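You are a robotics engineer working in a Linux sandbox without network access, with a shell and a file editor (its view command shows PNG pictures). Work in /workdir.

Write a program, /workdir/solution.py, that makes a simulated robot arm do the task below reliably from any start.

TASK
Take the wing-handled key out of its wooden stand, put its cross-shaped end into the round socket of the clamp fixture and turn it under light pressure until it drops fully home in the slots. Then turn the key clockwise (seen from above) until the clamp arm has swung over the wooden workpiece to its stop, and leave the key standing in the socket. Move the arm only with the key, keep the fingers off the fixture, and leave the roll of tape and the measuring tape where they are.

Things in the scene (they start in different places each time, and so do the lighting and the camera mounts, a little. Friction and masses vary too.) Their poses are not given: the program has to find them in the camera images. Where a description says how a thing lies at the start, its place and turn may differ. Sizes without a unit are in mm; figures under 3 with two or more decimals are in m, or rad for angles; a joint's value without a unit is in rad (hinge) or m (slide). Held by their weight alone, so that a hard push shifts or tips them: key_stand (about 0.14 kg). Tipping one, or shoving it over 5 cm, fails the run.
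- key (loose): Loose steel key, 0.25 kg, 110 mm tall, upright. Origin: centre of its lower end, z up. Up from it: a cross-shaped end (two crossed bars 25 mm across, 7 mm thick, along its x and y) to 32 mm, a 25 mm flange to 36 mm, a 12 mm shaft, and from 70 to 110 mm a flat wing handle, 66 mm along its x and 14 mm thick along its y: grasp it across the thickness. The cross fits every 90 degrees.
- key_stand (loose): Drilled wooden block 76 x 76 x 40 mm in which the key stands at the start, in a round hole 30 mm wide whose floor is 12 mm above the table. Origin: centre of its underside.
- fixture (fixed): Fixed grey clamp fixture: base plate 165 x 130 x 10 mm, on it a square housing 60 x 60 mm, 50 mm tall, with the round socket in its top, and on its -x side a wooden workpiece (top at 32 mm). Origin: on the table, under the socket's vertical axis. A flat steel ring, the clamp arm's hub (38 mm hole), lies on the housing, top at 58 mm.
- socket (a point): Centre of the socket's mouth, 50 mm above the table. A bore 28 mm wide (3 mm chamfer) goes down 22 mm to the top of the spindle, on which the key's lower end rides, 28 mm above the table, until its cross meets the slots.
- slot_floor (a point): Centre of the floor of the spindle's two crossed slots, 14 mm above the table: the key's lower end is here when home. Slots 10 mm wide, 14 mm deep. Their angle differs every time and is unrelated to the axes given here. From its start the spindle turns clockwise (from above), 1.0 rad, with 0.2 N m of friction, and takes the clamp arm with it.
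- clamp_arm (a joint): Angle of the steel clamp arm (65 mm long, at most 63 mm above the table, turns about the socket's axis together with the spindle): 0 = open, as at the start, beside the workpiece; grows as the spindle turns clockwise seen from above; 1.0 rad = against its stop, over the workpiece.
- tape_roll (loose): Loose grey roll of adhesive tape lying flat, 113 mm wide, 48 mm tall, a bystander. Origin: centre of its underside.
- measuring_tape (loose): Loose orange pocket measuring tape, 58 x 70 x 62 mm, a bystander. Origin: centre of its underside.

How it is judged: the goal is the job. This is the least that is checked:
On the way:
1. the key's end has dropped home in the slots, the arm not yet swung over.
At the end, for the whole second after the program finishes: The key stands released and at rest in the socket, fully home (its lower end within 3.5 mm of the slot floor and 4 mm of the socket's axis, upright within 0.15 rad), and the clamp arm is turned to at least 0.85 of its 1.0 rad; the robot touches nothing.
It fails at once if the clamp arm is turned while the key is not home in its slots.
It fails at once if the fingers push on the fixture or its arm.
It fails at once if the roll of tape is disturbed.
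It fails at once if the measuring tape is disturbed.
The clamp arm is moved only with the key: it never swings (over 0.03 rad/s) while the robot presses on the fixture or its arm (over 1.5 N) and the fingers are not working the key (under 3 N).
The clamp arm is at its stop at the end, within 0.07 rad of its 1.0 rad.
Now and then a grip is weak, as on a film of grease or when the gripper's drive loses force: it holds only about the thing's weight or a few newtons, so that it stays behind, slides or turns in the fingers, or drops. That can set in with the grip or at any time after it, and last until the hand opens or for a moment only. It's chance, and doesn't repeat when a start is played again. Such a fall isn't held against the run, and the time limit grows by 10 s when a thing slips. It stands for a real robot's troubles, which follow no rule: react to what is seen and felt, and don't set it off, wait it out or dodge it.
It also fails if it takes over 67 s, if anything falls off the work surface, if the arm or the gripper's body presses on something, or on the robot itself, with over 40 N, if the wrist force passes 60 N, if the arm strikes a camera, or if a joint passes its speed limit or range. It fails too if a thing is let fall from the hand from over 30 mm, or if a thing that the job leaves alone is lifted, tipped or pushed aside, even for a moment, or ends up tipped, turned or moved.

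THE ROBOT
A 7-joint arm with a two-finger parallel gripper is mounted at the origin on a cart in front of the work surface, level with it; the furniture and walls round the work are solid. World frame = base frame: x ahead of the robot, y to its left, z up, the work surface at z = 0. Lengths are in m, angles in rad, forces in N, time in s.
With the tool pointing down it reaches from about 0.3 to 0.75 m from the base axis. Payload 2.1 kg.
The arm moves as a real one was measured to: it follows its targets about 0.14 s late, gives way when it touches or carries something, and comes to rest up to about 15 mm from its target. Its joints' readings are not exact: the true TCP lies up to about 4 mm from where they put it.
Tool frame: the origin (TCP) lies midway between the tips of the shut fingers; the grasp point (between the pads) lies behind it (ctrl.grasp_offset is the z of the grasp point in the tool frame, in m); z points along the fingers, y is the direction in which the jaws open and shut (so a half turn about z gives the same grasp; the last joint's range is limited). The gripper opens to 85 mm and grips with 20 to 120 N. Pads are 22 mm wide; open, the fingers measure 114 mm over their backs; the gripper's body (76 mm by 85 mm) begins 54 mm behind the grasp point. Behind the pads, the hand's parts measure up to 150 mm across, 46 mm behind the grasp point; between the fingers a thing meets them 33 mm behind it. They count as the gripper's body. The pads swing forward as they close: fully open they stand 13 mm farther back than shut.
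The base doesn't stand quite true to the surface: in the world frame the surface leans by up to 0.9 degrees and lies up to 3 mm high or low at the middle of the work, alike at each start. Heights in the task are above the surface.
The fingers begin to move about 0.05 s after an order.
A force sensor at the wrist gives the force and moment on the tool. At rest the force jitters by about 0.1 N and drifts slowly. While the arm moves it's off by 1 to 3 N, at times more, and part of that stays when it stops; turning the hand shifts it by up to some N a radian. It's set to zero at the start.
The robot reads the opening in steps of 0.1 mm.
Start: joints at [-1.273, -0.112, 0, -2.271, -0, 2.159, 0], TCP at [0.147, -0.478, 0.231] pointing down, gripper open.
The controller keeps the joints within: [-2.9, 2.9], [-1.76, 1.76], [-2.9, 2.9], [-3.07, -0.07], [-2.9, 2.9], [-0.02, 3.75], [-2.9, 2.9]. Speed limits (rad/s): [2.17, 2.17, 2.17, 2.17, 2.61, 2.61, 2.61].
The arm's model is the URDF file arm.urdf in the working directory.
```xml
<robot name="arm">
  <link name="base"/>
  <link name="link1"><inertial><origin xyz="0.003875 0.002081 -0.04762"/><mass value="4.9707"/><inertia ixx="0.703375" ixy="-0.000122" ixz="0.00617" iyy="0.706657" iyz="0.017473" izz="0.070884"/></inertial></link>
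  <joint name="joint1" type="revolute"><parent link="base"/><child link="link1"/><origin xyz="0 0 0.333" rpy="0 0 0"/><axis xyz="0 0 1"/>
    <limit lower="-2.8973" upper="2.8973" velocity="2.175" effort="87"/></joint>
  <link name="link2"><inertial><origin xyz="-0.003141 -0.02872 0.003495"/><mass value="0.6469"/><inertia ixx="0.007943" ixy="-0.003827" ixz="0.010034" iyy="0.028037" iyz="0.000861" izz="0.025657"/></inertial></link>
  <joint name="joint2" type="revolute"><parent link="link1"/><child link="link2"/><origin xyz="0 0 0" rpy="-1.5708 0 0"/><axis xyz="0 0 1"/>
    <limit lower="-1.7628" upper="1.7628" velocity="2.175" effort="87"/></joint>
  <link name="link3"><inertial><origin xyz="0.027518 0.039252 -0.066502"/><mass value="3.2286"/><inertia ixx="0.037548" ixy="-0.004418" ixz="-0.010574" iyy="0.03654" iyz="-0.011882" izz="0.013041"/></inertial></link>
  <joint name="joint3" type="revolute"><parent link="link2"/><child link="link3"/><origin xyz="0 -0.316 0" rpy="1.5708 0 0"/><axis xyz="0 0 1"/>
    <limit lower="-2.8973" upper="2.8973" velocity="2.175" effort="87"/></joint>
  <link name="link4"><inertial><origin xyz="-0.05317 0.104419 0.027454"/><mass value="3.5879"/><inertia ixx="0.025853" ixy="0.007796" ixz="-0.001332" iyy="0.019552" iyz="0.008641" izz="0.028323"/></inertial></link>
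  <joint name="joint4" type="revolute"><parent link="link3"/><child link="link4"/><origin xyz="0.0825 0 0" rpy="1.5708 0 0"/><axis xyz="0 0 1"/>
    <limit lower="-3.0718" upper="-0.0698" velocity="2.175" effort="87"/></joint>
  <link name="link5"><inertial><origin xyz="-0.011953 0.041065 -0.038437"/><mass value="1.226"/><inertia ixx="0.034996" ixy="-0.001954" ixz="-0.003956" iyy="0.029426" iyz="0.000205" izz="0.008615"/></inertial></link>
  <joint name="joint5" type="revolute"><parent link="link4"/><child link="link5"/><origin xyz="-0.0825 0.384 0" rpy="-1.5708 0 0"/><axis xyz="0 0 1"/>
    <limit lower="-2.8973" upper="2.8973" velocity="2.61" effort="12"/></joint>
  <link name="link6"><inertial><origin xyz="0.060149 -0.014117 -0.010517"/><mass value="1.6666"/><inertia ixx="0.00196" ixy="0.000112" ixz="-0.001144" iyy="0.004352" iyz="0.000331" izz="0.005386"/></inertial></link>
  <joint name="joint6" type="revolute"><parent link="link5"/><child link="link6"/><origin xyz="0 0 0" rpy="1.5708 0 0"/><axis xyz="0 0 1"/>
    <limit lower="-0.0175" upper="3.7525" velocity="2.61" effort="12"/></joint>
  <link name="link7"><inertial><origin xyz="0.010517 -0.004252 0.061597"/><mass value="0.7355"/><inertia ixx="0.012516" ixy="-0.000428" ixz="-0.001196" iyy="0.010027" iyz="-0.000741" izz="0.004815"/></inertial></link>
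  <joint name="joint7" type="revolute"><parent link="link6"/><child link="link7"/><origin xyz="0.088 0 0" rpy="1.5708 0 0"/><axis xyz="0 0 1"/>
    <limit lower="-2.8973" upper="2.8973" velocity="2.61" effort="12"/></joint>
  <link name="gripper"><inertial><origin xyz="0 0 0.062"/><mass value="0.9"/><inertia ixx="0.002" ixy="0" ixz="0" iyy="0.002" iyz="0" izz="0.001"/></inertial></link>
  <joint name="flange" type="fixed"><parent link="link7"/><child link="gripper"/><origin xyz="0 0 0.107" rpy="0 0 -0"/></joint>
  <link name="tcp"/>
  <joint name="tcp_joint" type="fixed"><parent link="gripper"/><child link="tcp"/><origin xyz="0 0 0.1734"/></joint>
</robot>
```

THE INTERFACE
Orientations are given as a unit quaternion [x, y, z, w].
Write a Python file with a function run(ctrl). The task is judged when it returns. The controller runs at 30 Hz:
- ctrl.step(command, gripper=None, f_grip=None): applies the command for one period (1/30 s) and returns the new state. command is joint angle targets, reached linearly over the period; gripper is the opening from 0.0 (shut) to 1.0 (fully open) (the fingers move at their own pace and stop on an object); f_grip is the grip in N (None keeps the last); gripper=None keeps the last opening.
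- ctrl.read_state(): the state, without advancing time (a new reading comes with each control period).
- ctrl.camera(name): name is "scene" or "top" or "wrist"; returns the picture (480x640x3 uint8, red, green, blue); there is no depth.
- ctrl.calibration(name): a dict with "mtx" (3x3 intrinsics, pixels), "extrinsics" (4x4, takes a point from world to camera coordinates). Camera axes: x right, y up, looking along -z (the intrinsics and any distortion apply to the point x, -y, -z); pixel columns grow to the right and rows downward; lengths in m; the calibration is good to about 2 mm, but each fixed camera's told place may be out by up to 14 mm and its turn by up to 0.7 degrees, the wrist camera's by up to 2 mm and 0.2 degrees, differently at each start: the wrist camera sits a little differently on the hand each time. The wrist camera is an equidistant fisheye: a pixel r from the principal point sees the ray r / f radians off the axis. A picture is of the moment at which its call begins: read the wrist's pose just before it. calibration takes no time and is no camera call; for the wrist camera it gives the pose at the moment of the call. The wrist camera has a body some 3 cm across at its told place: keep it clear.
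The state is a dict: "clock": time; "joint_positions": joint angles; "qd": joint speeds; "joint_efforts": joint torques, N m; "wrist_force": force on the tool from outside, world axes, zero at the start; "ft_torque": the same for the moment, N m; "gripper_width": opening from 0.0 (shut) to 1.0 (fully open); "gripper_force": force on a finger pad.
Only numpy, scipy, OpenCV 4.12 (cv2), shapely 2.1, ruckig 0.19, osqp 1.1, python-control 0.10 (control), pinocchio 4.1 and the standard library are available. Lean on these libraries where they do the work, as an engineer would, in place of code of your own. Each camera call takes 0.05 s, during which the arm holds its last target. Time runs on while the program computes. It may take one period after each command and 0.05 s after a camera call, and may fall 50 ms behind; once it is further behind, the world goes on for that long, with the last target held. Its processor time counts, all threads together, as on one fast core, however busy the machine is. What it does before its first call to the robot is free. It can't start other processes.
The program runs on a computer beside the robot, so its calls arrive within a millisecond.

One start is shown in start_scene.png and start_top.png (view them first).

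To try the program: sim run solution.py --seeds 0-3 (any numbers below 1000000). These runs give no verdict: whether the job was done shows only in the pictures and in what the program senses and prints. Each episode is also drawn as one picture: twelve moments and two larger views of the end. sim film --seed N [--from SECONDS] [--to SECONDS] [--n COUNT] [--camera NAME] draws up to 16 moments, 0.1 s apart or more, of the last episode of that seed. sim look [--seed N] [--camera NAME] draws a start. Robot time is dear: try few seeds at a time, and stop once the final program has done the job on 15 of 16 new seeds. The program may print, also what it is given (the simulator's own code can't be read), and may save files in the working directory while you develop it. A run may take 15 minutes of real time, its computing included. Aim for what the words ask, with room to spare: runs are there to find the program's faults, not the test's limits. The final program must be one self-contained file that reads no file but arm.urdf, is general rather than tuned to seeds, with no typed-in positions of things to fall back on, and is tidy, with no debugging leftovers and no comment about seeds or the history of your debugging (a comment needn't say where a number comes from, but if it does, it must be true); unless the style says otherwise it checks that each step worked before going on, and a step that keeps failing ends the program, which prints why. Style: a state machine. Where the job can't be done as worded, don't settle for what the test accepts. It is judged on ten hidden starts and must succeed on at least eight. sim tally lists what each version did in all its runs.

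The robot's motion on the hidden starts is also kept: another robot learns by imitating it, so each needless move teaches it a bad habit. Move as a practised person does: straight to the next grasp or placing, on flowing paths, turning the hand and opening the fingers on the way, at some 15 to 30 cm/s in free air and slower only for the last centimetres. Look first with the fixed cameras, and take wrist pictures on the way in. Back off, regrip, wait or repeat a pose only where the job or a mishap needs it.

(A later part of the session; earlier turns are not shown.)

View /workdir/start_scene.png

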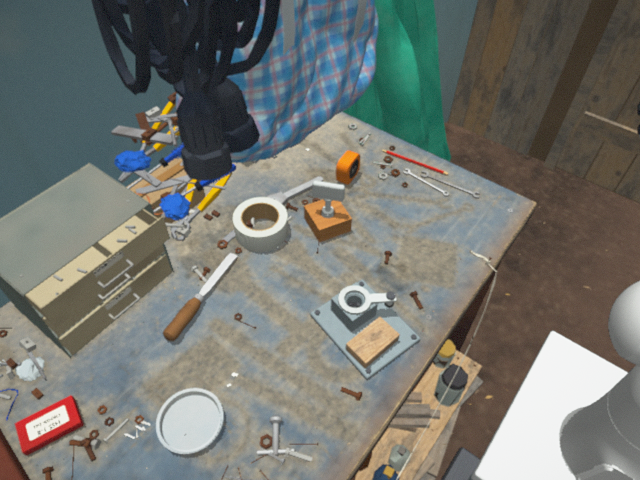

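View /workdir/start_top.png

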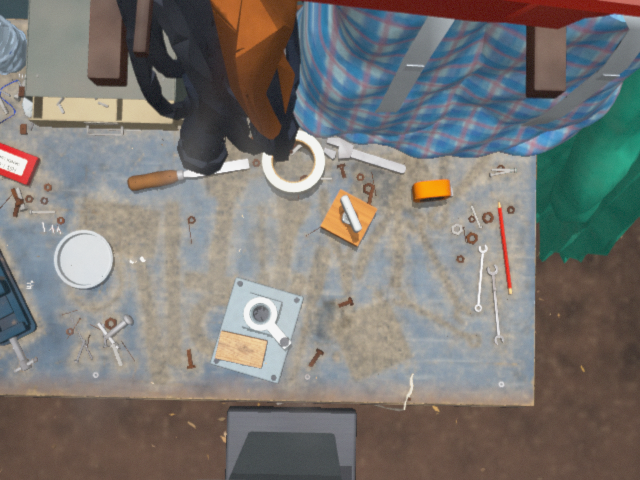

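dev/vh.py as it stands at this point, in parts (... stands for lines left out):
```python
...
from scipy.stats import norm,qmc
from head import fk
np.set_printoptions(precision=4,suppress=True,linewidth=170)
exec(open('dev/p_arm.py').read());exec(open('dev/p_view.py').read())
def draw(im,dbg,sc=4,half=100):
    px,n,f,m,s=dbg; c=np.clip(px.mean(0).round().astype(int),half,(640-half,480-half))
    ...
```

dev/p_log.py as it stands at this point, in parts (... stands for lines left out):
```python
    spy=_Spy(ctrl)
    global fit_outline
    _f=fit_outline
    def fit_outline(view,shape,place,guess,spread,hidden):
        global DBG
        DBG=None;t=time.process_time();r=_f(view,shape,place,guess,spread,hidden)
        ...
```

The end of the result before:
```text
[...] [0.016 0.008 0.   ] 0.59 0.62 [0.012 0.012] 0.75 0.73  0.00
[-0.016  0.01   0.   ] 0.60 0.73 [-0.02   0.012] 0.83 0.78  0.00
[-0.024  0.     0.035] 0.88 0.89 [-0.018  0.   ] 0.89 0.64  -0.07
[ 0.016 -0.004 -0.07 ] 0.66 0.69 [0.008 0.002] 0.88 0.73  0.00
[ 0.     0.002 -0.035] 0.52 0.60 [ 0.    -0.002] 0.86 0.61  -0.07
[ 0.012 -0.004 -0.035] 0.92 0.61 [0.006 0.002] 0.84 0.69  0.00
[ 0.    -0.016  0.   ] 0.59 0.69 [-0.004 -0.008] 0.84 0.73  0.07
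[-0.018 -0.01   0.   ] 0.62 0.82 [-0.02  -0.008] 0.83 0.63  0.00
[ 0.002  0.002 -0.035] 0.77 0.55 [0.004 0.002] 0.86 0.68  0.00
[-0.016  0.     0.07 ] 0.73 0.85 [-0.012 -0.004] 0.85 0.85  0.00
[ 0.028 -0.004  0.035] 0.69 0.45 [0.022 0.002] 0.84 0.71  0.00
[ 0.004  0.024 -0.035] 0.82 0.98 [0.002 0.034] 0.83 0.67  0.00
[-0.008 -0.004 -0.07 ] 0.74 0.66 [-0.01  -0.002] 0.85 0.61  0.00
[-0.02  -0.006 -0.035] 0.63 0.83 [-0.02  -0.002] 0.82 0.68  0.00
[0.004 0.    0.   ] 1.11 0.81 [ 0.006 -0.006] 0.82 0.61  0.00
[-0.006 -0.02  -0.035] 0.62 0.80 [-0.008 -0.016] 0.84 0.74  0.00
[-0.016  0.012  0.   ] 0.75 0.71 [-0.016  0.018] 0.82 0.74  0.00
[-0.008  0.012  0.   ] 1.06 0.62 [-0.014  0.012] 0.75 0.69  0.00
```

```bash
cd /workdir; python3 - <<'E'
def rep(a,b,n=1):
    global s
    assert s.count(a)==n,(a,s.count(a))
    s=s.replace(a,b)
s=open('dev/p_job.py').read()
a=s.index('    def insert(self)');b=s.index('    def turn(self)')
s=s[:a]+'''    def insert(self):
        """Lower the key's end into the bore, letting the chamfer guide it."""
        arm = self.arm
        self.aim_at_socket()
        arm.run_until(arm.finish_time() - 0.55)
        second_look, deadline, weight = arm.now + 0.2, arm.now + 1.8, arm.state["wrist_force"][Z]
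        while self.end_height() > IN_BORE and arm.now < deadline:
            if self.hand_empty():
                self.say("the key has left the fingers")
                arm.brake()
                return self.regrip_in_socket
            if arm.now > second_look:
                second_look, view = np.inf, arm.picture()
                self.track_held(view)
                self.locate_clamp(view)
                self.aim_at_socket()
            force = arm.state["wrist_force"][Z] - weight
            if self.end_height() > HUB_TOP + 0.003 and force < 3.0:
                weight += 0.3 * force
                self.rest_moment += 0.3 * (arm.state["ft_torque"] - self.rest_moment)
            elif force > 3.0 and arm.now > arm.finish_time() - 0.1:
                arm.yielding = True
            if self.end_height() < HUB_TOP:
                self.give_way()
            arm.ease(Z, -0.035 if arm.yielding else -0.05, 0.008)
            self.hold()
        if self.end_height() > IN_BORE:
            self.track_held(arm.picture())
        if self.end_height() > IN_BORE:
            self.say("the key's end is caught at the socket's mouth")
            return self.back_out
        return self.seek

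    def seek(self):
        """Turn the key under light pressure until it drops home. It turns anticlockwise, against the
        spindle's open stop, so that a key that has only just caught cannot take the clamp arm along."""
        arm = self.arm
        arm.drop_plan()
        arm.yielding = True
        start_yaw, deadline = arm.yaw(), arm.now + 6.0
        heights, ride, home_below = deque([np.inf] * 3, maxlen=3), 0.0, IN_SLOTS
        while self.end_height() > SLOT_FLOOR - 0.007:
            height = self.end_height()
            resting = heights[0] - height < 0.0004
            heights.append(height)
            if resting and height < home_below:
                break
            if resting and height > max(ride, SPINDLE_TOP - 0.0035):
                ride, home_below = height, min(height - 0.011, IN_SLOTS)
            if not self.grip_good():
                self.say("the grip has given way")
                return self.regrip_in_socket
            if arm.yaw() - start_yaw > np.pi / 2 + 0.4 or arm.q_plan[6] < JOINT_LOW[6] + 0.1 or arm.now > deadline:
                self.say("the key has not dropped")
                return self.back_out
            if resting and self.twist() > -0.15:
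                arm.ease(YAW, 0.55, 0.15)
                arm.ease(Z, -0.03, 0.01)
            else:
                arm.ease(YAW, 1.5 * self.twist(), 0.6)
                arm.ease(Z, -0.04, 0.01)
            self.give_way()
            self.hold()
        print('   seek',ride,arm.yaw()-start_yaw,self.end_height())  #DEV
        arm.drift[YAW], arm.drift[Z] = 0.0, -0.015
        seen = self.track_held(arm.picture()) != "unseen"
        if seen and self.grip_good() and SLOT_FLOOR - 0.007 < self.end_height() < min(home_below + 0.002, IN_SLOTS):
            return self.turn
        self.say("the key is not sure to be home")
        return self.regrip_in_socket

'''+s[b:]
rep("IN_BORE = SPINDLE_TOP + 0.008\n","IN_BORE, IN_SLOTS = SPINDLE_TOP + 0.008, (SPINDLE_TOP + SLOT_FLOOR) / 2\n")
rep("height < SLOT_FLOOR + 0.007 else","height < IN_SLOTS else")
rep("(0.005, 0.005, 0.003, 0.06))","(0.006, 0.006, 0.003, 0.04))")
rep('''        if not self.locate_key(view, (0.002, 0.002, 0.005, 0.06)) and not self.locate_key(arm.picture(), (0.002, 0.002, 0.008, 0.1)):
''','''        if not (self.locate_key(view, (0.002, 0.002, 0.005, 0.06))
                or self.locate_key(arm.picture(), (0.002, 0.002, 0.008, 0.1))):
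''')
rep("self.swung > SWING - 0.06","self.swung > SWING - 0.07")
s=s.replace(", lambda p: behind_hand(p, view))[:2]",")[:2]").replace(",\n                           lambda p: behind_hand(p, view))[:2]",")[:2]").replace(", lambda p: behind_hand(p, view))",")")
rep('''        return fit_outline(view, clamp_outline, upright, guess, spread,
                           lambda p: behind_hand(p, view) | behind_key(p, view.eye, key))''','''        return fit_outline(view, clamp_outline, upright, guess, spread, lambda p: behind_key(p, view.eye, key))''')
rep('''        self.arm = Arm(ctrl)
''','''        self.arm = Arm(ctrl)
''')
open('dev/p_job.py','w').write(s)

t=open('dev/p_things.py').read()
a=t.index('def behind_hand');b=t.index('def ring_mean');t=t[:a]+t[b:]
s=t
rep('''    return np.r_[centre[:2], 0.0, headings[arm.argmax()]], score
''','''    guess = np.r_[centre[:2], 0.0, headings[arm.argmax()]]
    return fit_outline(view, clamp_outline, upright, guess, (0.002, 0.002, 0.0001, 0.06))[0], score
''')
rep('''    arm = gaussian_filter1d(2 * along((0.034, 0.040, 0.046, 0.052), 0.0) - along((0.062, 0.065, 0.068), 0.005), 2, mode="wrap")
''','''    bright_arm, dark_knob = along((0.034, 0.040, 0.046, 0.052), 0.0), along((0.062, 0.065, 0.068), 0.005)
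    arm = gaussian_filter1d(2 * bright_arm - dark_knob, 2, mode="wrap")
''')
open('dev/p_things.py','w').write(s)

s=open('dev/p_view.py').read()
rep('''        return self.sample(self.project(grid)), grid
''','''        return self.sample(self.project(grid)), grid

    def shows(self, points):
        """Which points lie in the picture and clear of the hand (the wrist camera is on the tool's -y side)."""
        pixels = self.project(points)
        shown = np.all((pixels > 4) & (pixels < (635, 475)), 1)
        if self.hand is not None:
            w = self.width / 2
            for box in (((-0.020, -0.08, -0.12), (0.04, 0.08, -0.085)),                 # body
                        ((-0.0125, w + 0.002, -0.04), (0.0125, w + 0.014, 0.001)),      # pads
                        ((-0.0125, -w - 0.014, -0.04), (0.0125, 0.002 - w, 0.001)),
                        ((-0.020, w + 0.004, -0.09), (0.020, w + 0.045, -0.035)),       # knuckles
                        ((-0.020, -w - 0.045, -0.09), (0.020, -w, -0.035))):
                shown &= ~behind_box(points, self.eye, self.hand, *box)
        return shown
''')
a=s.index('SCATTER =')
s=s[:a]+'''SCATTER = norm.ppf(qmc.Halton(6, scramble=False).random(1201)[1:])


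def search_edges(view, pixels, normals, flow, kinds):
    """The step of the parameters that best puts an outline on edges, by sampling ever closer round the best trials."""
    scatter = SCATTER[:, :flow.shape[-1]]
    trials = 1.2 * scatter
    for gap, keep, scale in ((3.0, 12, 0.3), (2.0, 6, 0.1), (1.0, 1, 0.0)):
        moved = pixels + np.tensordot(trials, flow, (1, 2))
        inside, outside = (np.log(view.sample(moved + side * normals) + 12) for side in (-gap, gap))
        costs = 0.005 * (trials ** 2).sum(1) - saturate(edge_strength(inside, outside, kinds)).mean(1)
        best = trials[np.argsort(costs)[:keep]]
        trials = np.vstack([best, (best[:, None] + scale * scatter[:50]).reshape(-1, scatter.shape[1])])
    return best[0]


def nearest_edges(view, pixels, normals, kinds, tolerance):
    """How far along each normal a near edge lies, in pixels, and how clear it is (0 to 1)."""
    offsets, index = np.arange(-5, 6), np.arange(len(pixels))
    profiles = view.sample(pixels[:, None] + np.arange(-6, 7)[:, None] * normals[:, None])
    profiles /= profiles[:, 4:9].mean(1, keepdims=True) + 12
    strength = edge_strength(profiles[:, :-2], profiles[:, 2:], kinds[:, None])
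    ridge = (strength >= np.roll(strength, 1, 1)) & (strength >= np.roll(strength, -1, 1))
    nearness = np.exp(-0.5 * (offsets / (1.5 * tolerance)) ** 2)
    peak = np.clip((ridge * saturate(strength) * nearness).argmax(1), 1, 9)
    left, top, right = (strength[index, peak + k] for k in (-1, 0, 1))
    return offsets[peak] + np.clip(0.5 * (right - left) / np.maximum(2 * top - left - right, 1e-6), -1, 1), saturate(top)


def fit_outline(view, shape, place, guess, spread, hidden=None):
    """Fit the parameters of place(parameters) -> 4x4, under the prior guess +- spread, so that the
    outline shape(eye) lies on the picture's edges. Returns the parameters, the share of the
    visible outline that found an edge, and the parameters' standard errors."""
    guess, spread = np.array(guess, float), np.array(spread, float)
    values = guess.copy()
    for tolerance in (None, 2.0, 1.2, 0.8):
        T = place(values)
        rows = shape(transform(np.linalg.inv(T), view.eye))
        points = transform(T, rows[:, :3])
        rows = rows[view.shows(points) & ~hidden(points) if hidden else view.shows(points)]
        if len(rows) < 20:
            return guess, 0.0, spread
        points, kinds = rows[:, :3], rows[:, 9]
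        pixels = view.project(transform(T, points))
        outward, tangents = (view.project(transform(T, points + 1e-4 * way)) - pixels for way in (rows[:, 3:6], rows[:, 6:9]))
        normals = tangents[:, ::-1] * (1, -1) / np.linalg.norm(tangents, axis=1, keepdims=True)
        normals *= np.sign((normals * outward).sum(1, keepdims=True))
        flow = np.stack([view.project(transform(place(values + 0.01 * step), points)) - pixels
                         for step in np.diag(spread)], -1) / 0.01       # pixels per spread of each parameter

        if tolerance is None:
            few = slice(None, None, max(len(rows) // 45, 1))
            values = values + search_edges(view, pixels[few], normals[few], flow[few], kinds[few]) * spread
            continue
        found, clarity = nearest_edges(view, pixels, normals, kinds, tolerance)
        shifts, step = np.einsum("ij,ijk->ik", normals, flow), np.zeros(len(guess))
        for _ in range(4):
            misses = found - shifts @ step
            weights = clarity / (1 + (misses / tolerance) ** 2) ** 2
            information = shifts.T @ (weights[:, None] * shifts) + np.eye(len(guess))
            step = np.linalg.solve(information, shifts.T @ (weights * found) - (values - guess) / spread)
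        values = values + step * spread
    support = np.mean((np.abs(misses) < 1.0) & (clarity > 0.3))
    global DBG; DBG=(pixels,normals,found,misses,clarity)  #DEV
    return values, support, spread * np.sqrt(np.diag(np.linalg.inv(information)))


'''
rep("pairs of log colours","pairs of relative colours")
open('dev/p_view.py','w').write(s)

s=open('dev/p_arm.py').read()
a=s.index('X, Y, Z, YAW, PITCH');b=s.index('class Stroke')
geo=s[a:b];s=s[:a]+'\n'+s[b:]
open('dev/p_geo.py','w').write(geo)
rep('''        return brentq(lambda t: self.done(t) - share, self.start, self.end) if 0 < share < 1 else \\
            self.start if share <= 0 else self.end''','''        return brentq(lambda t: self.done(t) - share, self.start, self.end)''')
rep("LEASH = 0.001\n","LEASH = 0.001                       # how far the plan may lead a yielding hand\n")
rep('''        self.point = np.zeros(3)
''','''        self.point = np.zeros(3)        # the steered point, in the tool frame
''')
rep('''        self.drift = np.zeros(6)
        self.trim = np.zeros(7)
        self.lift = 0.0
        self.yielding = False
''','''        self.drift = np.zeros(6)        # a velocity added to the plan, for moves guided by touch
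        self.trim = np.zeros(7)         # integral of the joints' error, as a torque
        self.lift = 0.0                 # weight carried
        self.yielding = False           # in contact: soft, and without the integral
''')
rep('''        gain = 0.0 if self.yielding else 1.0
        torque += gain * (1.5 * stiffness @ error + 0.5 * damping @ (velocity - lead * acceleration - self.state["qd"]))
''','''        if not self.yielding:
            torque += 1.5 * stiffness @ error + 0.5 * damping @ (velocity - lead * acceleration - self.state["qd"])
''')
rep('''            self.drift *= max(1 - 1 / max(np.linalg.norm(self.drift[:3]) / 0.05, np.linalg.norm(self.drift[3:]) / 0.4, 1), 0)
''','''            periods = max(np.linalg.norm(self.drift[:3]) / 0.05, np.linalg.norm(self.drift[3:]) / 0.4, 1)
            self.drift *= 1 - 1 / periods
''')
rep("# The servo acts as a spring and damper in the joints plus one at the flange.","# The servo acts as a spring and damper in the joints plus one at the flange, against dry friction.")
open('dev/p_arm.py','w').write(s)
s=open('dev/p_log.py').read()
rep("spread,hidden):","spread,hidden=None):")
open('dev/p_log.py','w').write(s)
E
sed -i 's#dev/p_head.py dev/p_arm.py dev/p_view.py dev/p_things.py dev/p_job.py#dev/p_head.py dev/p_geo.py dev/p_view.py dev/p_things.py dev/p_arm.py dev/p_job.py#' dev/build.sh; sh dev/build.sh; cat solution.py; awk 'length>120' solution.py | wc -l
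```

```bash
cd /workdir; mkdir -p looks; for s in $(seq 100 199); do p=$(sim look --seed $s --camera top | awk '{print $2}'); mv $p looks/$s.png; done; cat > dev/t_c.py <<'E'
from show import *
c=pickle.load(open(sorted(glob.glob('data/start_*.pkl'))[0],'rb'))['top'][1];R=[];T=[]
for f in sorted(glob.glob('looks/*.png')):
    v=View(np.ascontiguousarray(cv2.imread(f)[...,::-1]),c);k,s=spot_clamp(v);p,t=spot_stand(v,WORK_CENTRE,WORK_HALF);h=spot_heading(v,np.r_[p[:2],.012])
    R.append([s,t,*k[[0,1,3]],*p[:2]]);im=v.image.copy();P=lambda x:v.project(np.array(x)).round().astype(int)
    cv2.line(im,P([*k[:2],.058]),P([k[0]+.065*np.cos(k[3]),k[1]+.065*np.sin(k[3]),.058]),(255,0,0));e=.033*np.array([np.cos(h),np.sin(h),0]);q=np.r_[p[:2],.117]
    cv2.line(im,P(q-e),P(q+e),(0,0,255))
    o=[]
    for z in (P([*k[:2],.058]),P(q)): o.append(im[z[1]-45:z[1]+45,z[0]-45:z[0]+45,::-1])
    T.append(np.hstack(o))
np.set_printoptions(precision=3,suppress=True);print(np.percentile(R,[0,5,50,95,100],axis=0));sheet(T,10,'dev/a.png')
E
python3 dev/t_c.py
```

View /workdir/dev/a.png

```text
"""Take the key from its stand, seat it in the clamp's socket and turn the clamp arm to its stop."""

from collections import Counter, deque

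import cv2
import numpy as np
import pinocchio as pin
import ruckig
import shapely
from scipy.ndimage import gaussian_filter1d
from scipy.optimize import brentq
from scipy.stats import norm, qmc
from shapely import affinity

X, Y, Z, YAW, PITCH, ROLL = range(6)
POINT_DOWN = np.diag([1.0, -1.0, -1.0])
UP = np.array([0.0, 0.0, 1.0])


def wrap(angle, period=2 * np.pi):
    return (angle + period / 2) % period - period / 2


def pose_matrix(pose):
    """4x4 matrix of a pose (x, y, z, yaw, pitch, roll)."""
    T = np.eye(4)
    T[:3, :3] = pin.rpy.rpyToMatrix(pose[ROLL], pose[PITCH], pose[YAW])
    T[:3, 3] = pose[:3]
    return T


def transform(T, points):
    return points @ T[:3, :3].T + T[:3, 3]


# ------------------------------------------------------------------ pictures

class View:
    """A picture with its camera; a wrist picture also has the tool's pose and the fingers' opening."""

    def __init__(self, image, calibration, hand=None, width=None):
        self.image, self.hand, self.width = image, hand, width
        self.mtx, self.extrinsics = np.asarray(calibration["mtx"]), np.asarray(calibration["extrinsics"])
        self.eye = np.linalg.inv(self.extrinsics)[:3, 3]

    def project(self, points):
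        p = transform(self.extrinsics, points) * [1, -1, -1]
        if self.hand is None:
            rays = p[..., :2] / p[..., 2:]
        else:
            r = np.hypot(p[..., :1], p[..., 1:2]) + 1e-12
            rays = p[..., :2] * np.arctan2(r, p[..., 2:]) / r
        return rays * np.diag(self.mtx)[:2] + self.mtx[:2, 2]

    def sample(self, pixels):
        return cv2.remap(self.image, pixels.astype(np.float32), None, cv2.INTER_LINEAR,
                         borderMode=cv2.BORDER_REPLICATE).astype(np.float32)

    def plan(self, centre, half, cell):
        """The picture as seen from straight above on the level of `centre`, and each cell's place."""
        nx, ny = np.round(np.broadcast_to(half, 2) / cell).astype(int)
        grid = np.stack([*np.mgrid[-nx:nx + 1, -ny:ny + 1] * cell, np.zeros((2 * nx + 1, 2 * ny + 1))], -1) + centre
        return self.sample(self.project(grid)), grid

    def shows(self, points):
        """Which points lie in the picture and clear of the hand (the wrist camera is on the tool's -y side)."""
        pixels = self.project(points)
        shown = np.all((pixels > 4) & (pixels < (635, 475)), 1)
        if self.hand is not None:
            w = self.width / 2
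            for box in (((-0.020, -0.08, -0.12), (0.04, 0.08, -0.085)),                 # body
                        ((-0.0125, w + 0.002, -0.04), (0.0125, w + 0.014, 0.001)),      # pads
                        ((-0.0125, -w - 0.014, -0.04), (0.0125, 0.002 - w, 0.001)),
                        ((-0.020, w + 0.004, -0.09), (0.020, w + 0.045, -0.035)),       # knuckles
                        ((-0.020, -w - 0.045, -0.09), (0.020, -w, -0.035))):
                shown &= ~behind_box(points, self.eye, self.hand, *box)
        return shown


def behind_box(points, eye, T, low, high):
    """Which points the box low..high (in frame T) hides from the eye."""
    inverse = np.linalg.inv(T)
    origin = transform(inverse, eye)
    rays = transform(inverse, points) - origin + 1e-12
    a, b = (np.asarray(low) - origin) / rays, (np.asarray(high) - origin) / rays
    enter, leave = np.minimum(a, b).max(-1), np.maximum(a, b).min(-1)
    return (enter < leave) & (enter < 0.99) & (leave > 0)


# An outline is an array of rows: point, outward normal, tangent, kind of edge.
# BRIGHT and DARK say how the inside compares with the outside; ANY is a change of brightness or hue.
BRIGHT, DARK, ANY = range(3)


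def circle(centre, radius, count, kind, gap=0.0):
    """A level circle, leaving out the angles within `gap` of the x axis."""
    angles = gap + (np.arange(count) + 0.5) / count * 2 * (np.pi - gap)
    normals = np.c_[np.cos(angles), np.sin(angles), np.zeros(count)]
    return np.c_[centre + radius * normals, normals, np.cross(UP, normals), np.full(count, kind)]


def segment(a, b, normal, count, kind):
    tangent = np.subtract(b, a) / np.linalg.norm(np.subtract(b, a))
    return np.c_[np.linspace(a, b, count), np.tile(np.r_[normal, tangent, kind], (count, 1))]


def rounded_box_outline(eye, centre, half, radius, kind, spacing=0.002):
    """The straight stretches of the silhouette of a box with rounded edges."""
    parts, core = [], np.asarray(half) - radius
    for axis in range(3):
        across = [(axis + 1) % 3, (axis + 2) % 3]
        for signs in ((1, 1), (1, -1), (-1, 1), (-1, -1)):
            middle = np.array(centre, float)
            middle[across] += signs * core[across]
            u, v = (eye - middle)[across]
            for side in (-1, 1):
                angle = np.arctan2(v, u) + side * np.arccos(min(radius / np.hypot(u, v), 1.0))
                normal = np.zeros(3)
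                normal[across] = np.cos(angle), np.sin(angle)
                if np.all(normal[across] * signs >= 0):
                    reach = np.eye(3)[axis] * core[axis]
                    on_edge = middle + radius * normal
                    parts.append(segment(on_edge - reach, on_edge + reach, normal,
                                         max(int(2 * core[axis] / spacing), 10), kind))
    return np.vstack(parts)


def edge_strength(inside, outside, kinds):
    """How well pairs of relative colours show an edge of the given kind (0 or more)."""
    red, green, blue = np.moveaxis(outside - inside, -1, 0)
    rise, warming = (red + green + blue) / 3, red - blue
    return np.maximum(np.where(kinds == ANY, 0.5 * np.abs(rise) + np.abs(warming),
                               np.where(kinds == BRIGHT, -rise, rise)), 0)


def saturate(strength):
    return strength / (strength + 0.12)


SCATTER = norm.ppf(qmc.Halton(6, scramble=False).random(1201)[1:])


def search_edges(view, pixels, normals, flow, kinds):
    """The step of the parameters that best puts an outline on edges, by sampling ever closer round the best trials."""
    scatter = SCATTER[:, :flow.shape[-1]]
    trials = 1.2 * scatter
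    for gap, keep, scale in ((3.0, 12, 0.3), (2.0, 6, 0.1), (1.0, 1, 0.0)):
        moved = pixels + np.tensordot(trials, flow, (1, 2))
        inside, outside = (np.log(view.sample(moved + side * normals) + 12) for side in (-gap, gap))
        costs = 0.005 * (trials ** 2).sum(1) - saturate(edge_strength(inside, outside, kinds)).mean(1)
        best = trials[np.argsort(costs)[:keep]]
        trials = np.vstack([best, (best[:, None] + scale * scatter[:50]).reshape(-1, scatter.shape[1])])
    return best[0]


def nearest_edges(view, pixels, normals, kinds, tolerance):
    """How far along each normal a near edge lies, in pixels, and how clear it is (0 to 1)."""
    offsets, index = np.arange(-5, 6), np.arange(len(pixels))
    profiles = view.sample(pixels[:, None] + np.arange(-6, 7)[:, None] * normals[:, None])
    profiles /= profiles[:, 4:9].mean(1, keepdims=True) + 12
    strength = edge_strength(profiles[:, :-2], profiles[:, 2:], kinds[:, None])
    ridge = (strength >= np.roll(strength, 1, 1)) & (strength >= np.roll(strength, -1, 1))
    nearness = np.exp(-0.5 * (offsets / (1.5 * tolerance)) ** 2)
    peak = np.clip((ridge * saturate(strength) * nearness).argmax(1), 1, 9)
    left, top, right = (strength[index, peak + k] for k in (-1, 0, 1))
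    return offsets[peak] + np.clip(0.5 * (right - left) / np.maximum(2 * top - left - right, 1e-6), -1, 1), saturate(top)


def fit_outline(view, shape, place, guess, spread, hidden=None):
    """Fit the parameters of place(parameters) -> 4x4, under the prior guess +- spread, so that the
    outline shape(eye) lies on the picture's edges. Returns the parameters, the share of the
    visible outline that found an edge, and the parameters' standard errors."""
    guess, spread = np.array(guess, float), np.array(spread, float)
    values = guess.copy()
    for tolerance in (None, 2.0, 1.2, 0.8):
        T = place(values)
        rows = shape(transform(np.linalg.inv(T), view.eye))
        points = transform(T, rows[:, :3])
        rows = rows[view.shows(points) & ~hidden(points) if hidden else view.shows(points)]
        if len(rows) < 20:
            return guess, 0.0, spread
        points, kinds = rows[:, :3], rows[:, 9]
        pixels = view.project(transform(T, points))
        outward, tangents = (view.project(transform(T, points + 1e-4 * way)) - pixels for way in (rows[:, 3:6], rows[:, 6:9]))
        normals = tangents[:, ::-1] * (1, -1) / np.linalg.norm(tangents, axis=1, keepdims=True)
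        normals *= np.sign((normals * outward).sum(1, keepdims=True))
        flow = np.stack([view.project(transform(place(values + 0.01 * step), points)) - pixels
                         for step in np.diag(spread)], -1) / 0.01       # pixels per spread of each parameter

        if tolerance is None:
            few = slice(None, None, max(len(rows) // 45, 1))
            values = values + search_edges(view, pixels[few], normals[few], flow[few], kinds[few]) * spread
            continue
        found, clarity = nearest_edges(view, pixels, normals, kinds, tolerance)
        shifts, step = np.einsum("ij,ijk->ik", normals, flow), np.zeros(len(guess))
        for _ in range(4):
            misses = found - shifts @ step
            weights = clarity / (1 + (misses / tolerance) ** 2) ** 2
            information = shifts.T @ (weights[:, None] * shifts) + np.eye(len(guess))
            step = np.linalg.solve(information, shifts.T @ (weights * found) - (values - guess) / spread)
        values = values + step * spread
    support = np.mean((np.abs(misses) < 1.0) & (clarity > 0.3))
    return values, support, spread * np.sqrt(np.diag(np.linalg.inv(information)))


# ------------------------------------------------------------------ the things

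HANDLE_CENTRE = np.array([0.0, 0.0, 0.090])
HANDLE_HALF = np.array([0.033, 0.007, 0.020])
HANDLE_ROUNDING = 0.0055
KEY_MIDDLE = 0.060
LYING_FLAT, LYING_ON_EDGE = (0.0105, 0.08, 0.0), (0.028, -0.27, np.pi / 2)    # height of the middle, dip, roll
KEY_WEIGHT = 2.45
STAND_FLOOR, STAND_TOP = 0.012, 0.040
SLOT_FLOOR, SPINDLE_TOP, HUB_TOP = 0.014, 0.028, 0.058
WORK_CENTRE, WORK_HALF = np.array([0.52, 0.0, 0.0]), np.array([0.27, 0.42])


def clamp_outline(_eye):
    """The hub ring and the clamp arm with its dark knob, the arm along x."""
    sides = [segment((0.031, 0.0086 * side, HUB_TOP), (0.055, 0.0086 * side, HUB_TOP), (0, side, 0), 8, BRIGHT)
             for side in (-1, 1)]
    return np.vstack([circle(HUB_TOP * UP, 0.029, 56, BRIGHT, gap=0.4), circle(HUB_TOP * UP, 0.019, 48, DARK),
                      circle(np.array([0.065, 0.0, 0.063]), 0.0085, 20, DARK), *sides])


def key_outline(eye):
    """The handle's silhouette, and what it leaves in sight of the flange and the cross."""
    handle = rounded_box_outline(eye, HANDLE_CENTRE, HANDLE_HALF, HANDLE_ROUNDING, ANY)
    flange = circle(0.036 * UP, 0.0125, 32, ANY)
    cross = rounded_box_outline(eye, 0.016 * UP, (0.0035, 0.0125, 0.016), 0.0005, ANY, spacing=0.0012)
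    cross = cross[(cross[:, Z] < 0.012) & (np.abs(cross[:, Y]) > 0.005)]
    through_flange = cross[:, :2] + (eye[:2] - cross[:, :2]) * ((0.034 - cross[:, 2:3]) / (eye[Z] - cross[:, 2:3]))
    lower = np.vstack([flange, cross[np.linalg.norm(through_flange, axis=1) > 0.0135]])
    return np.vstack([handle, lower[~behind_key(lower[:, :3], eye, np.eye(4))]])


def fallen_key_outline(eye):
    """The silhouettes of the handle, the shaft and the cross, for a key seen from its side."""
    half = (0.0125, 0.0035, 0.018) if abs(eye[Y]) > abs(eye[X]) else (0.0035, 0.0125, 0.018)
    cross = rounded_box_outline(eye, 0.018 * UP, half, 0.0005, ANY)
    shaft = rounded_box_outline(eye, 0.053 * UP, (0.006, 0.006, 0.020), 0.0059, ANY)
    handle = rounded_box_outline(eye, HANDLE_CENTRE, HANDLE_HALF, HANDLE_ROUNDING, ANY, spacing=0.003)
    return np.vstack([cross[cross[:, Z] < 0.032], shaft[np.abs(shaft[:, Z] - 0.053) < 0.016], handle])


def behind_key(points, eye, key):
    return (behind_box(points, eye, key, HANDLE_CENTRE - HANDLE_HALF, HANDLE_CENTRE + HANDLE_HALF)
            | behind_box(points, eye, key, (-0.006, -0.006, 0.037), (0.006, 0.006, 0.07)))


def ring_mean(picture, inner, outer, cell):
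    n = int(outer / cell) + 1
    r = np.hypot(*np.mgrid[-n:n + 1, -n:n + 1]) * cell
    kernel = ((r >= inner) & (r <= outer)).astype(np.float32)
    return cv2.filter2D(picture, -1, kernel / kernel.sum())


def best_cell(score, grid):
    cell = np.unravel_index(score.argmax(), score.shape)
    return grid[cell], score[cell]


def spot_clamp(view):
    """Rough (x, y, z, the arm's heading) of the clamp: an even bright ring round a dark hole, and a score."""
    cell = 0.002
    colours, grid = view.plan(WORK_CENTRE + HUB_TOP * UP, WORK_HALF, cell)
    white, lit = np.log(colours.min(-1) + 10), np.log(colours.max(-1) + 10)
    ring = ring_mean(white, 0.020, 0.026, cell)
    uneven = np.sqrt(np.maximum(ring_mean(white ** 2, 0.020, 0.026, cell) - ring ** 2, 0))
    centre, score = best_cell(1.5 * ring - 2 * uneven - ring_mean(lit, 0, 0.012, cell)
                              - 0.5 * ring_mean(white, 0.031, 0.037, cell), grid)
    headings = np.radians(np.arange(0, 360, 2))
    rays = np.c_[np.cos(headings), np.sin(headings), np.zeros_like(headings)]

    def along(radii, height):
        points = centre + height * UP + np.array(radii)[:, None, None] * rays
        return np.log(view.sample(view.project(points)).min(-1) + 10).mean(0)

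    bright_arm, dark_knob = along((0.034, 0.040, 0.046, 0.052), 0.0), along((0.062, 0.065, 0.068), 0.005)
    arm = gaussian_filter1d(2 * bright_arm - dark_knob, 2, mode="wrap")
    guess = np.r_[centre[:2], 0.0, headings[arm.argmax()]]
    return fit_outline(view, clamp_outline, upright, guess, (0.002, 0.002, 0.0001, 0.06))[0], score


def orangeness(colours):
    return (colours[..., 0] - colours[..., 2]) / (colours[..., 0] + 10)


def spot_stand(view, centre, half):
    """Rough centre of the stand's top: an orange patch of its size with grey in the middle, and a score."""
    cell = 0.002
    colours, grid = view.plan(centre + STAND_TOP * UP, half, cell)
    orange = np.clip((orangeness(colours) - 0.3) / 0.15, 0, 1)
    return best_cell(ring_mean(orange, 0.018, 0.038, cell) - ring_mean(orange, 0.054, 0.062, cell)
                     - 0.5 * ring_mean(orange, 0, 0.012, cell), grid)


def spot_heading(view, foot):
    """Rough heading of the handle, a pale bar, of a key that stands at `foot`."""
    cell = 0.0015
    colours, _ = view.plan(foot + 0.105 * UP, 0.051, cell)
    x, y = np.mgrid[-28:29, -28:29] * cell
    headings, scores = np.radians(np.arange(0, 180, 4)), []
    for heading in headings:
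        c, s = np.cos(heading), np.sin(heading)
        u, v = np.abs(c * x + s * y), np.abs(c * y - s * x)
        bar, rim = (u < 0.032) & (v < 0.006), (u < 0.040) & (v < 0.014) & ((u > 0.034) | (v > 0.008))
< truncated lines 309-833 >
            return self.regrip
        self.held, arm.lift = held, KEY_WEIGHT
        arm.steer_point(in_hand(held)[:3, 3])
        self.key[:3] = arm.position()
        return self.seek if self.in_socket() else self.carry

    def carry(self):
        """Lift the key and take it over the socket, watching it in the hand and finding the socket on the way."""
        arm = self.arm
        rise = arm.move(self.clamp[Z] + CARRY_HEIGHT, Z, speed=0.2)
        travel = arm.move(self.clamp[:2], (X, Y), start=rise.time_of(0.5))
        yaw = np.clip(arm.yaw(), bearing(self.clamp) - 0.8, bearing(self.clamp) + 0.3)
        arm.move(yaw, YAW, start=travel.start, duration=travel.duration - 0.2)
        arm.move(self.clamp[Z] + ENTRY_HEIGHT, Z, start=travel.end - 0.5, duration=0.7)

        def near_start():
            return np.linalg.norm(arm.hand()[:2, 3] - self.key[:2]) < 0.008

        count = int((travel.end - 0.2 - rise.start) / 0.33)
        for moment in (*np.linspace(rise.start + 0.3, travel.end - 0.3, count), travel.end, travel.end + 0.3):
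            while arm.now < moment:
                self.hold()
                if near_start() and not self.grip_firm():
                    self.say("the grip is weak")
                    return self.put_back
                if self.hand_empty():
                    self.say("the key has left the fingers")
                    return self.search
            view = arm.picture()
            if self.track_held(view) == "moved":
                if near_start():
                    return self.put_back
                arm.move((*self.clamp[:2], self.clamp[Z] + ENTRY_HEIGHT, -self.held[3]), (X, Y, Z, PITCH), ramp=0.35)
            if moment > travel.end - 0.35 and self.locate_clamp(view):
                return self.insert
        self.say("the socket is not seen well")
        return self.back_out

    def insert(self):
        """Lower the key's end into the bore, letting the chamfer guide it."""
        arm = self.arm
        self.aim_at_socket()
        arm.run_until(arm.finish_time() - 0.55)
        second_look, deadline, weight = arm.now + 0.2, arm.now + 1.8, arm.state["wrist_force"][Z]
        while self.end_height() > IN_BORE and arm.now < deadline:
            if self.hand_empty():
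                self.say("the key has left the fingers")
                arm.brake()
                return self.regrip_in_socket
            if arm.now > second_look:
                second_look, view = np.inf, arm.picture()
                self.track_held(view)
                self.locate_clamp(view)
                self.aim_at_socket()
            force = arm.state["wrist_force"][Z] - weight
            if self.end_height() > HUB_TOP + 0.003 and force < 3.0:
                weight += 0.3 * force
                self.rest_moment += 0.3 * (arm.state["ft_torque"] - self.rest_moment)
            elif force > 3.0 and arm.now > arm.finish_time() - 0.1:
                arm.yielding = True
            if self.end_height() < HUB_TOP:
                self.give_way()
            arm.ease(Z, -0.035 if arm.yielding else -0.05, 0.008)
            self.hold()
        if self.end_height() > IN_BORE:
            self.track_held(arm.picture())
        if self.end_height() > IN_BORE:
            self.say("the key's end is caught at the socket's mouth")
            return self.back_out
        return self.seek

    def seek(self):
        """Turn the key under light pressure until it drops home. It turns anticlockwise, against the
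        spindle's open stop, so that a key that has only just caught cannot take the clamp arm along."""
        arm = self.arm
        arm.drop_plan()
        arm.yielding = True
        start_yaw, deadline = arm.yaw(), arm.now + 6.0
        heights, ride, home_below = deque([np.inf] * 3, maxlen=3), 0.0, IN_SLOTS
        while self.end_height() > SLOT_FLOOR - 0.007:
            height = self.end_height()
            resting = heights[0] - height < 0.0004
            heights.append(height)
            if resting and height < home_below:
                break
            if resting and height > max(ride, SPINDLE_TOP - 0.0035):
                ride, home_below = height, min(height - 0.011, IN_SLOTS)
            if not self.grip_good():
                self.say("the grip has given way")
                return self.regrip_in_socket
            if arm.yaw() - start_yaw > np.pi / 2 + 0.4 or arm.q_plan[6] < JOINT_LOW[6] + 0.1 or arm.now > deadline:
                self.say("the key has not dropped")
                return self.back_out
            if resting and self.twist() > -0.15:
                arm.ease(YAW, 0.55, 0.15)
                arm.ease(Z, -0.03, 0.01)
            else:
                arm.ease(YAW, 1.5 * self.twist(), 0.6)
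                arm.ease(Z, -0.04, 0.01)
            self.give_way()
            self.hold()
        arm.drift[YAW], arm.drift[Z] = 0.0, -0.015
        seen = self.track_held(arm.picture()) != "unseen"
        if seen and self.grip_good() and SLOT_FLOOR - 0.007 < self.end_height() < min(home_below + 0.002, IN_SLOTS):
            return self.turn
        self.say("the key is not sure to be home")
        return self.regrip_in_socket

    def turn(self):
        """Turn the seated key clockwise until the clamp arm is felt to meet its stop."""
        arm = self.arm
        start_yaw, level, deadline = arm.yaw(), self.end_height(), arm.now + 4.0
        while self.twist() < STOP_TORQUE:
            yaw = arm.yaw()
            if not self.grip_firm() or abs(self.end_height() - level) > 0.004:
                self.say("the grip has given way")
                return self.regrip_in_socket
            if start_yaw - yaw > SWING + 0.6 or arm.now > deadline:
                self.say("the stop was not felt")
                break
            arm.ease(YAW, -0.9 if self.swung < SWING - 0.2 else -0.3, 0.12)
            self.give_way()
            self.hold()
            if self.twist() > 0.14:
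                self.swung += yaw - arm.yaw()
        return self.release

    def release(self):
        """Let go, lift the hand off the key, and check the key and the clamp arm in a last picture."""
        arm = self.arm
        self.key = np.r_[arm.position(), arm.yaw()]
        self.let_go()
        rise = arm.move(self.key[Z] + 0.145, Z, speed=0.2)
        arm.run_until(rise.end - 0.2)
        view = arm.picture()
        arm.run_until(rise.end)
        if not (self.locate_key(view, (0.002, 0.002, 0.005, 0.06))
                or self.locate_key(arm.picture(), (0.002, 0.002, 0.008, 0.1))):
            raise Failure("the last pictures do not confirm that the key stands in the socket")
        clamp, support, errors = self.fit_clamp(view, upright(self.key), self.clamp - (0, 0, 0, min(self.swung, SWING)),
                                                (0.002, 0.002, 0.002, 0.12))
        if support > MIN_SUPPORT and errors[YAW] < 0.02:
            self.swung = self.clamp[YAW] - clamp[YAW]
        height = self.key[Z] - self.clamp[Z]
        self.say(f"clamp arm at {self.swung:.2f} rad, key's end {1000 * height:.0f} mm above the table")
        return None if self.swung > SWING - 0.07 and height < IN_SLOTS else self.regrip

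    def put_back(self):
        """Set a slipping key down where it was picked up."""
        arm = self.arm
        arm.brake()
        if not self.hand_empty():
            self.track_held(arm.picture())
        if arm.position()[Z] > self.key[Z] + 0.003:
            arm.move((*self.key[:2], -self.held[3]), (X, Y, PITCH), ramp=0.3)
            self.set_down(self.key[Z])
        return self.regrip

    def regrip(self):
        """Open the fingers round the standing key and aim at it afresh."""
        self.let_go()
        self.arm.run_until(self.arm.now + 0.1)
        if not self.locate_key(self.arm.picture(), (0.002, 0.002, 0.006, 0.12)):
            self.say("the key is not where it was expected")
            return self.search
        self.aim_at_key(speed=0.12, ramp=0.4)
        return self.grasp

    def regrip_in_socket(self):
        """Leave the key standing in the socket for a new grip."""
        height = np.clip(self.end_height(), SLOT_FLOOR + 0.004, SPINDLE_TOP - 0.004)
        self.key = np.r_[self.clamp[:3] + height * UP, self.arm.yaw()]
        return self.regrip

    def back_out(self):
        """Lift the key's end clear of the socket, turn the hand for a fresh view, and aim again."""
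        arm = self.arm
        arm.relax()
        arm.yielding = False
        rise = arm.move(self.clamp[Z] + ENTRY_HEIGHT, Z, speed=0.1, ramp=0.35)
        arm.move(nearest(arm.yaw() + 0.4, bearing(self.clamp) - 0.25, 1.1), YAW, start=rise.time_of(0.6))
        while arm.now < arm.finish_time() - 0.1:
            self.hold()
            if self.hand_empty():
                arm.brake()
                return self.regrip_in_socket
        view = arm.picture()
        if self.track_held(view) == "moved" and self.end_height() < IN_BORE:
            return self.regrip_in_socket
        if not self.locate_clamp(view) or self.end_height() < ENTRY_HEIGHT - 0.005:
            return self.back_out
        self.aim_at_socket()
        arm.run_until(arm.finish_time() - 0.1)
        return self.insert

    def search(self):
        """Take the arm out of the top camera's view and look for the lost key."""
        arm = self.arm
        if self.view_error is None:
            raise Failure("the wrist camera does not show the key in its stand")
        arm.brake()
        self.let_go(FULL_OPENING)
        rise = arm.move(self.start_pose[Z], Z)
        arm.move(self.start_pose, start=rise.time_of(0.5))
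        arm.run_until(arm.finish_time())
        view = arm.fixed_picture("top")
        fallen, area = spot_fallen_key(self.first_view, view)
        if area > 0.0003:
            self.fallen = fallen + np.r_[self.view_error, self.clamp[Z], 0, 0, 0]
            return self.move_clear
        error = np.r_[self.view_error, 0.0]
        before, after = (v.plan(self.clamp[:3] + HUB_TOP * UP - error, 0.010, 0.002)[0] for v in (self.first_view, view))
        foot = self.clamp[:3] + 0.021 * UP if after.mean() > 1.25 * before.mean() else self.key[:3]
        self.key = np.r_[foot, spot_heading(view, foot - error)]
        return self.reach

    def move_clear(self):
        """Pick the fallen key up by its cross or shaft, and lay it where there is room to stand it up."""
        arm = self.arm
        if not self.hover_over_fallen(nearest(self.fallen[YAW], bearing(self.fallen), np.pi)):
            return self.search
        things, key = self.obstacles(), lying(self.fallen)
        yaw = nearest(self.fallen[YAW], arm.yaw(), np.pi)
        table = self.clamp[Z]

        def plan_grip(along, width):
            tips = transform(key, along * UP) - 0.006 * UP
            tips[Z] = max(tips[Z], table + 0.004)
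            parts = [(footprint(tips, yaw, (-x, x), (-y - width / 2, y + width / 2)), tips[Z] - table + above)
                     for x, y, above in ((0.012, 0.022, -0.003), (0.020, 0.045, 0.033))]
            return min((part.distance(thing) for part, bottom in parts for thing, top in things if top > bottom),
                       default=0.1), tips, width

        room, tips, width = max((plan_grip(*grip) for grip in ((0.024, 0.025), (0.012, 0.025), (0.053, 0.012))),
                                key=lambda grip: min(grip[0], 0.015))
        spots = np.mgrid[0.42:0.59:0.02, -0.26:0.27:0.02].reshape(2, -1).T
        clutter = shapely.multipoints(spot_clutter(self.first_view) + self.view_error)
        space = np.nanmin([shapely.distance(shapely.points(spots), thing) for thing, _ in [*things, (clutter, 0)]], 0)
        best = np.argmax(np.minimum(space, 0.13) - 0.05 * np.linalg.norm(spots - tips[:2], axis=1))
        if room < 0.001 or space[best] < 0.09:
            raise Failure("the fallen key cannot be stood up without touching something else")

        arm.opening = width + 0.016
        over = arm.move((*tips[:2], yaw), (X, Y, YAW), ramp=0.4)
        arm.move(tips[Z], Z, start=over.end - 0.45, speed=0.15)
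        arm.run_until(arm.finish_time() - 0.1)
        if not self.close(width, 0.006):
            return self.search
        arm.steer_point(transform(np.linalg.inv(arm.hand()), self.fallen[:3]))
        arm.lift = KEY_WEIGHT
        heading = self.fallen[YAW] + nearest(bearing(spots[best]) + np.pi / 2, yaw, np.pi) - yaw
        pitch = (LYING_FLAT[1] - self.fallen[PITCH]) * np.cos(yaw - self.fallen[YAW])
        middle = spots[best] - 0.03 * np.array([np.cos(heading), np.sin(heading)])
        rise = arm.move(table + 0.12, Z, speed=0.2)
        travel = arm.move((*middle, yaw + heading - self.fallen[YAW], pitch), (X, Y, YAW, PITCH), start=rise.time_of(0.6))
        arm.run_until(travel.end - 0.4)
        self.set_down(table + LYING_FLAT[0] + 0.02 * abs(np.sin(self.fallen[ROLL])))
        if self.hand_empty():
            return self.search
        self.fallen = np.r_[middle, table + LYING_FLAT[0], heading, LYING_FLAT[1:]]
        self.let_go(width + 0.03)
        arm.run_until(arm.move(table + 0.12, Z).time_of(0.4))
        return self.stand_up

    def stand_up(self):
        """Take the lying key by the ends of its wings with the hand leaning one way, and lean it the other way."""
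        arm = self.arm
        if not self.hover_over_fallen(nearest(self.fallen[YAW], bearing(self.fallen), 2 * np.pi)):
            return self.search
        if abs(self.fallen[ROLL]) > 0.3:
            return self.move_clear
        yaw, table = nearest(self.fallen[YAW], arm.yaw(), 2 * np.pi), self.fallen[Z] - LYING_FLAT[0]
        key = lying(np.r_[self.fallen[:4], LYING_FLAT[1:]])
        pose = np.r_[transform(key, 0.076 * UP)[:2], table + 0.0075, yaw, np.pi / 4, 0.0]
        back = np.r_[pose_matrix(pose)[:3, Z], 0, 0, 0]
        lean = arm.move(pose + 0.05 * back, turn_speed=1.0)
        arm.move(pose, start=lean.end - 0.25, speed=0.1)
        arm.run_until(arm.finish_time() - 0.1)
        if not self.close(2 * HANDLE_HALF[X], 0.006):
            return self.search
        arm.steer_point(transform(np.linalg.inv(arm.hand()), key[:3, 3]))
        arm.lift = KEY_WEIGHT
        foot = np.r_[transform(key, HANDLE_CENTRE)[:2], table]
        rise = arm.move(table + 0.03, Z, ramp=0.35)
        tilt = arm.move((*foot[:2], -np.pi / 4 - LYING_FLAT[1]), (X, Y, PITCH), start=rise.time_of(0.2), turn_speed=1.0)
        arm.run_until(tilt.end - 0.3)
        self.set_down(table)
        if self.hand_empty():
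            return self.search
        self.key = np.r_[arm.position(), yaw + np.pi / 2]
        self.let_go(FULL_OPENING)
        away = arm.move(arm.goal()[:3] - 0.04 * arm.hand()[:3, Z] + 0.04 * UP, (X, Y, Z), speed=0.15)
        arm.run_until(arm.move(0.0, PITCH, start=away.time_of(0.3), turn_speed=1.0).time_of(0.6))
        return self.reach


def run(ctrl):
    Job(ctrl).run()
5
```

```text
[[ 0.366  0.686  0.427 -0.225  3.724  0.376 -0.244]
 [ 0.469  0.758  0.449 -0.196  3.789  0.428 -0.199]
 [ 0.737  0.833  0.528 -0.065  4.188  0.542  0.08 ]
 [ 1.016  0.876  0.626  0.183  4.553  0.634  0.224]
 [ 1.215  0.891  0.651  0.218  5.967  0.684  0.26 ]]
```

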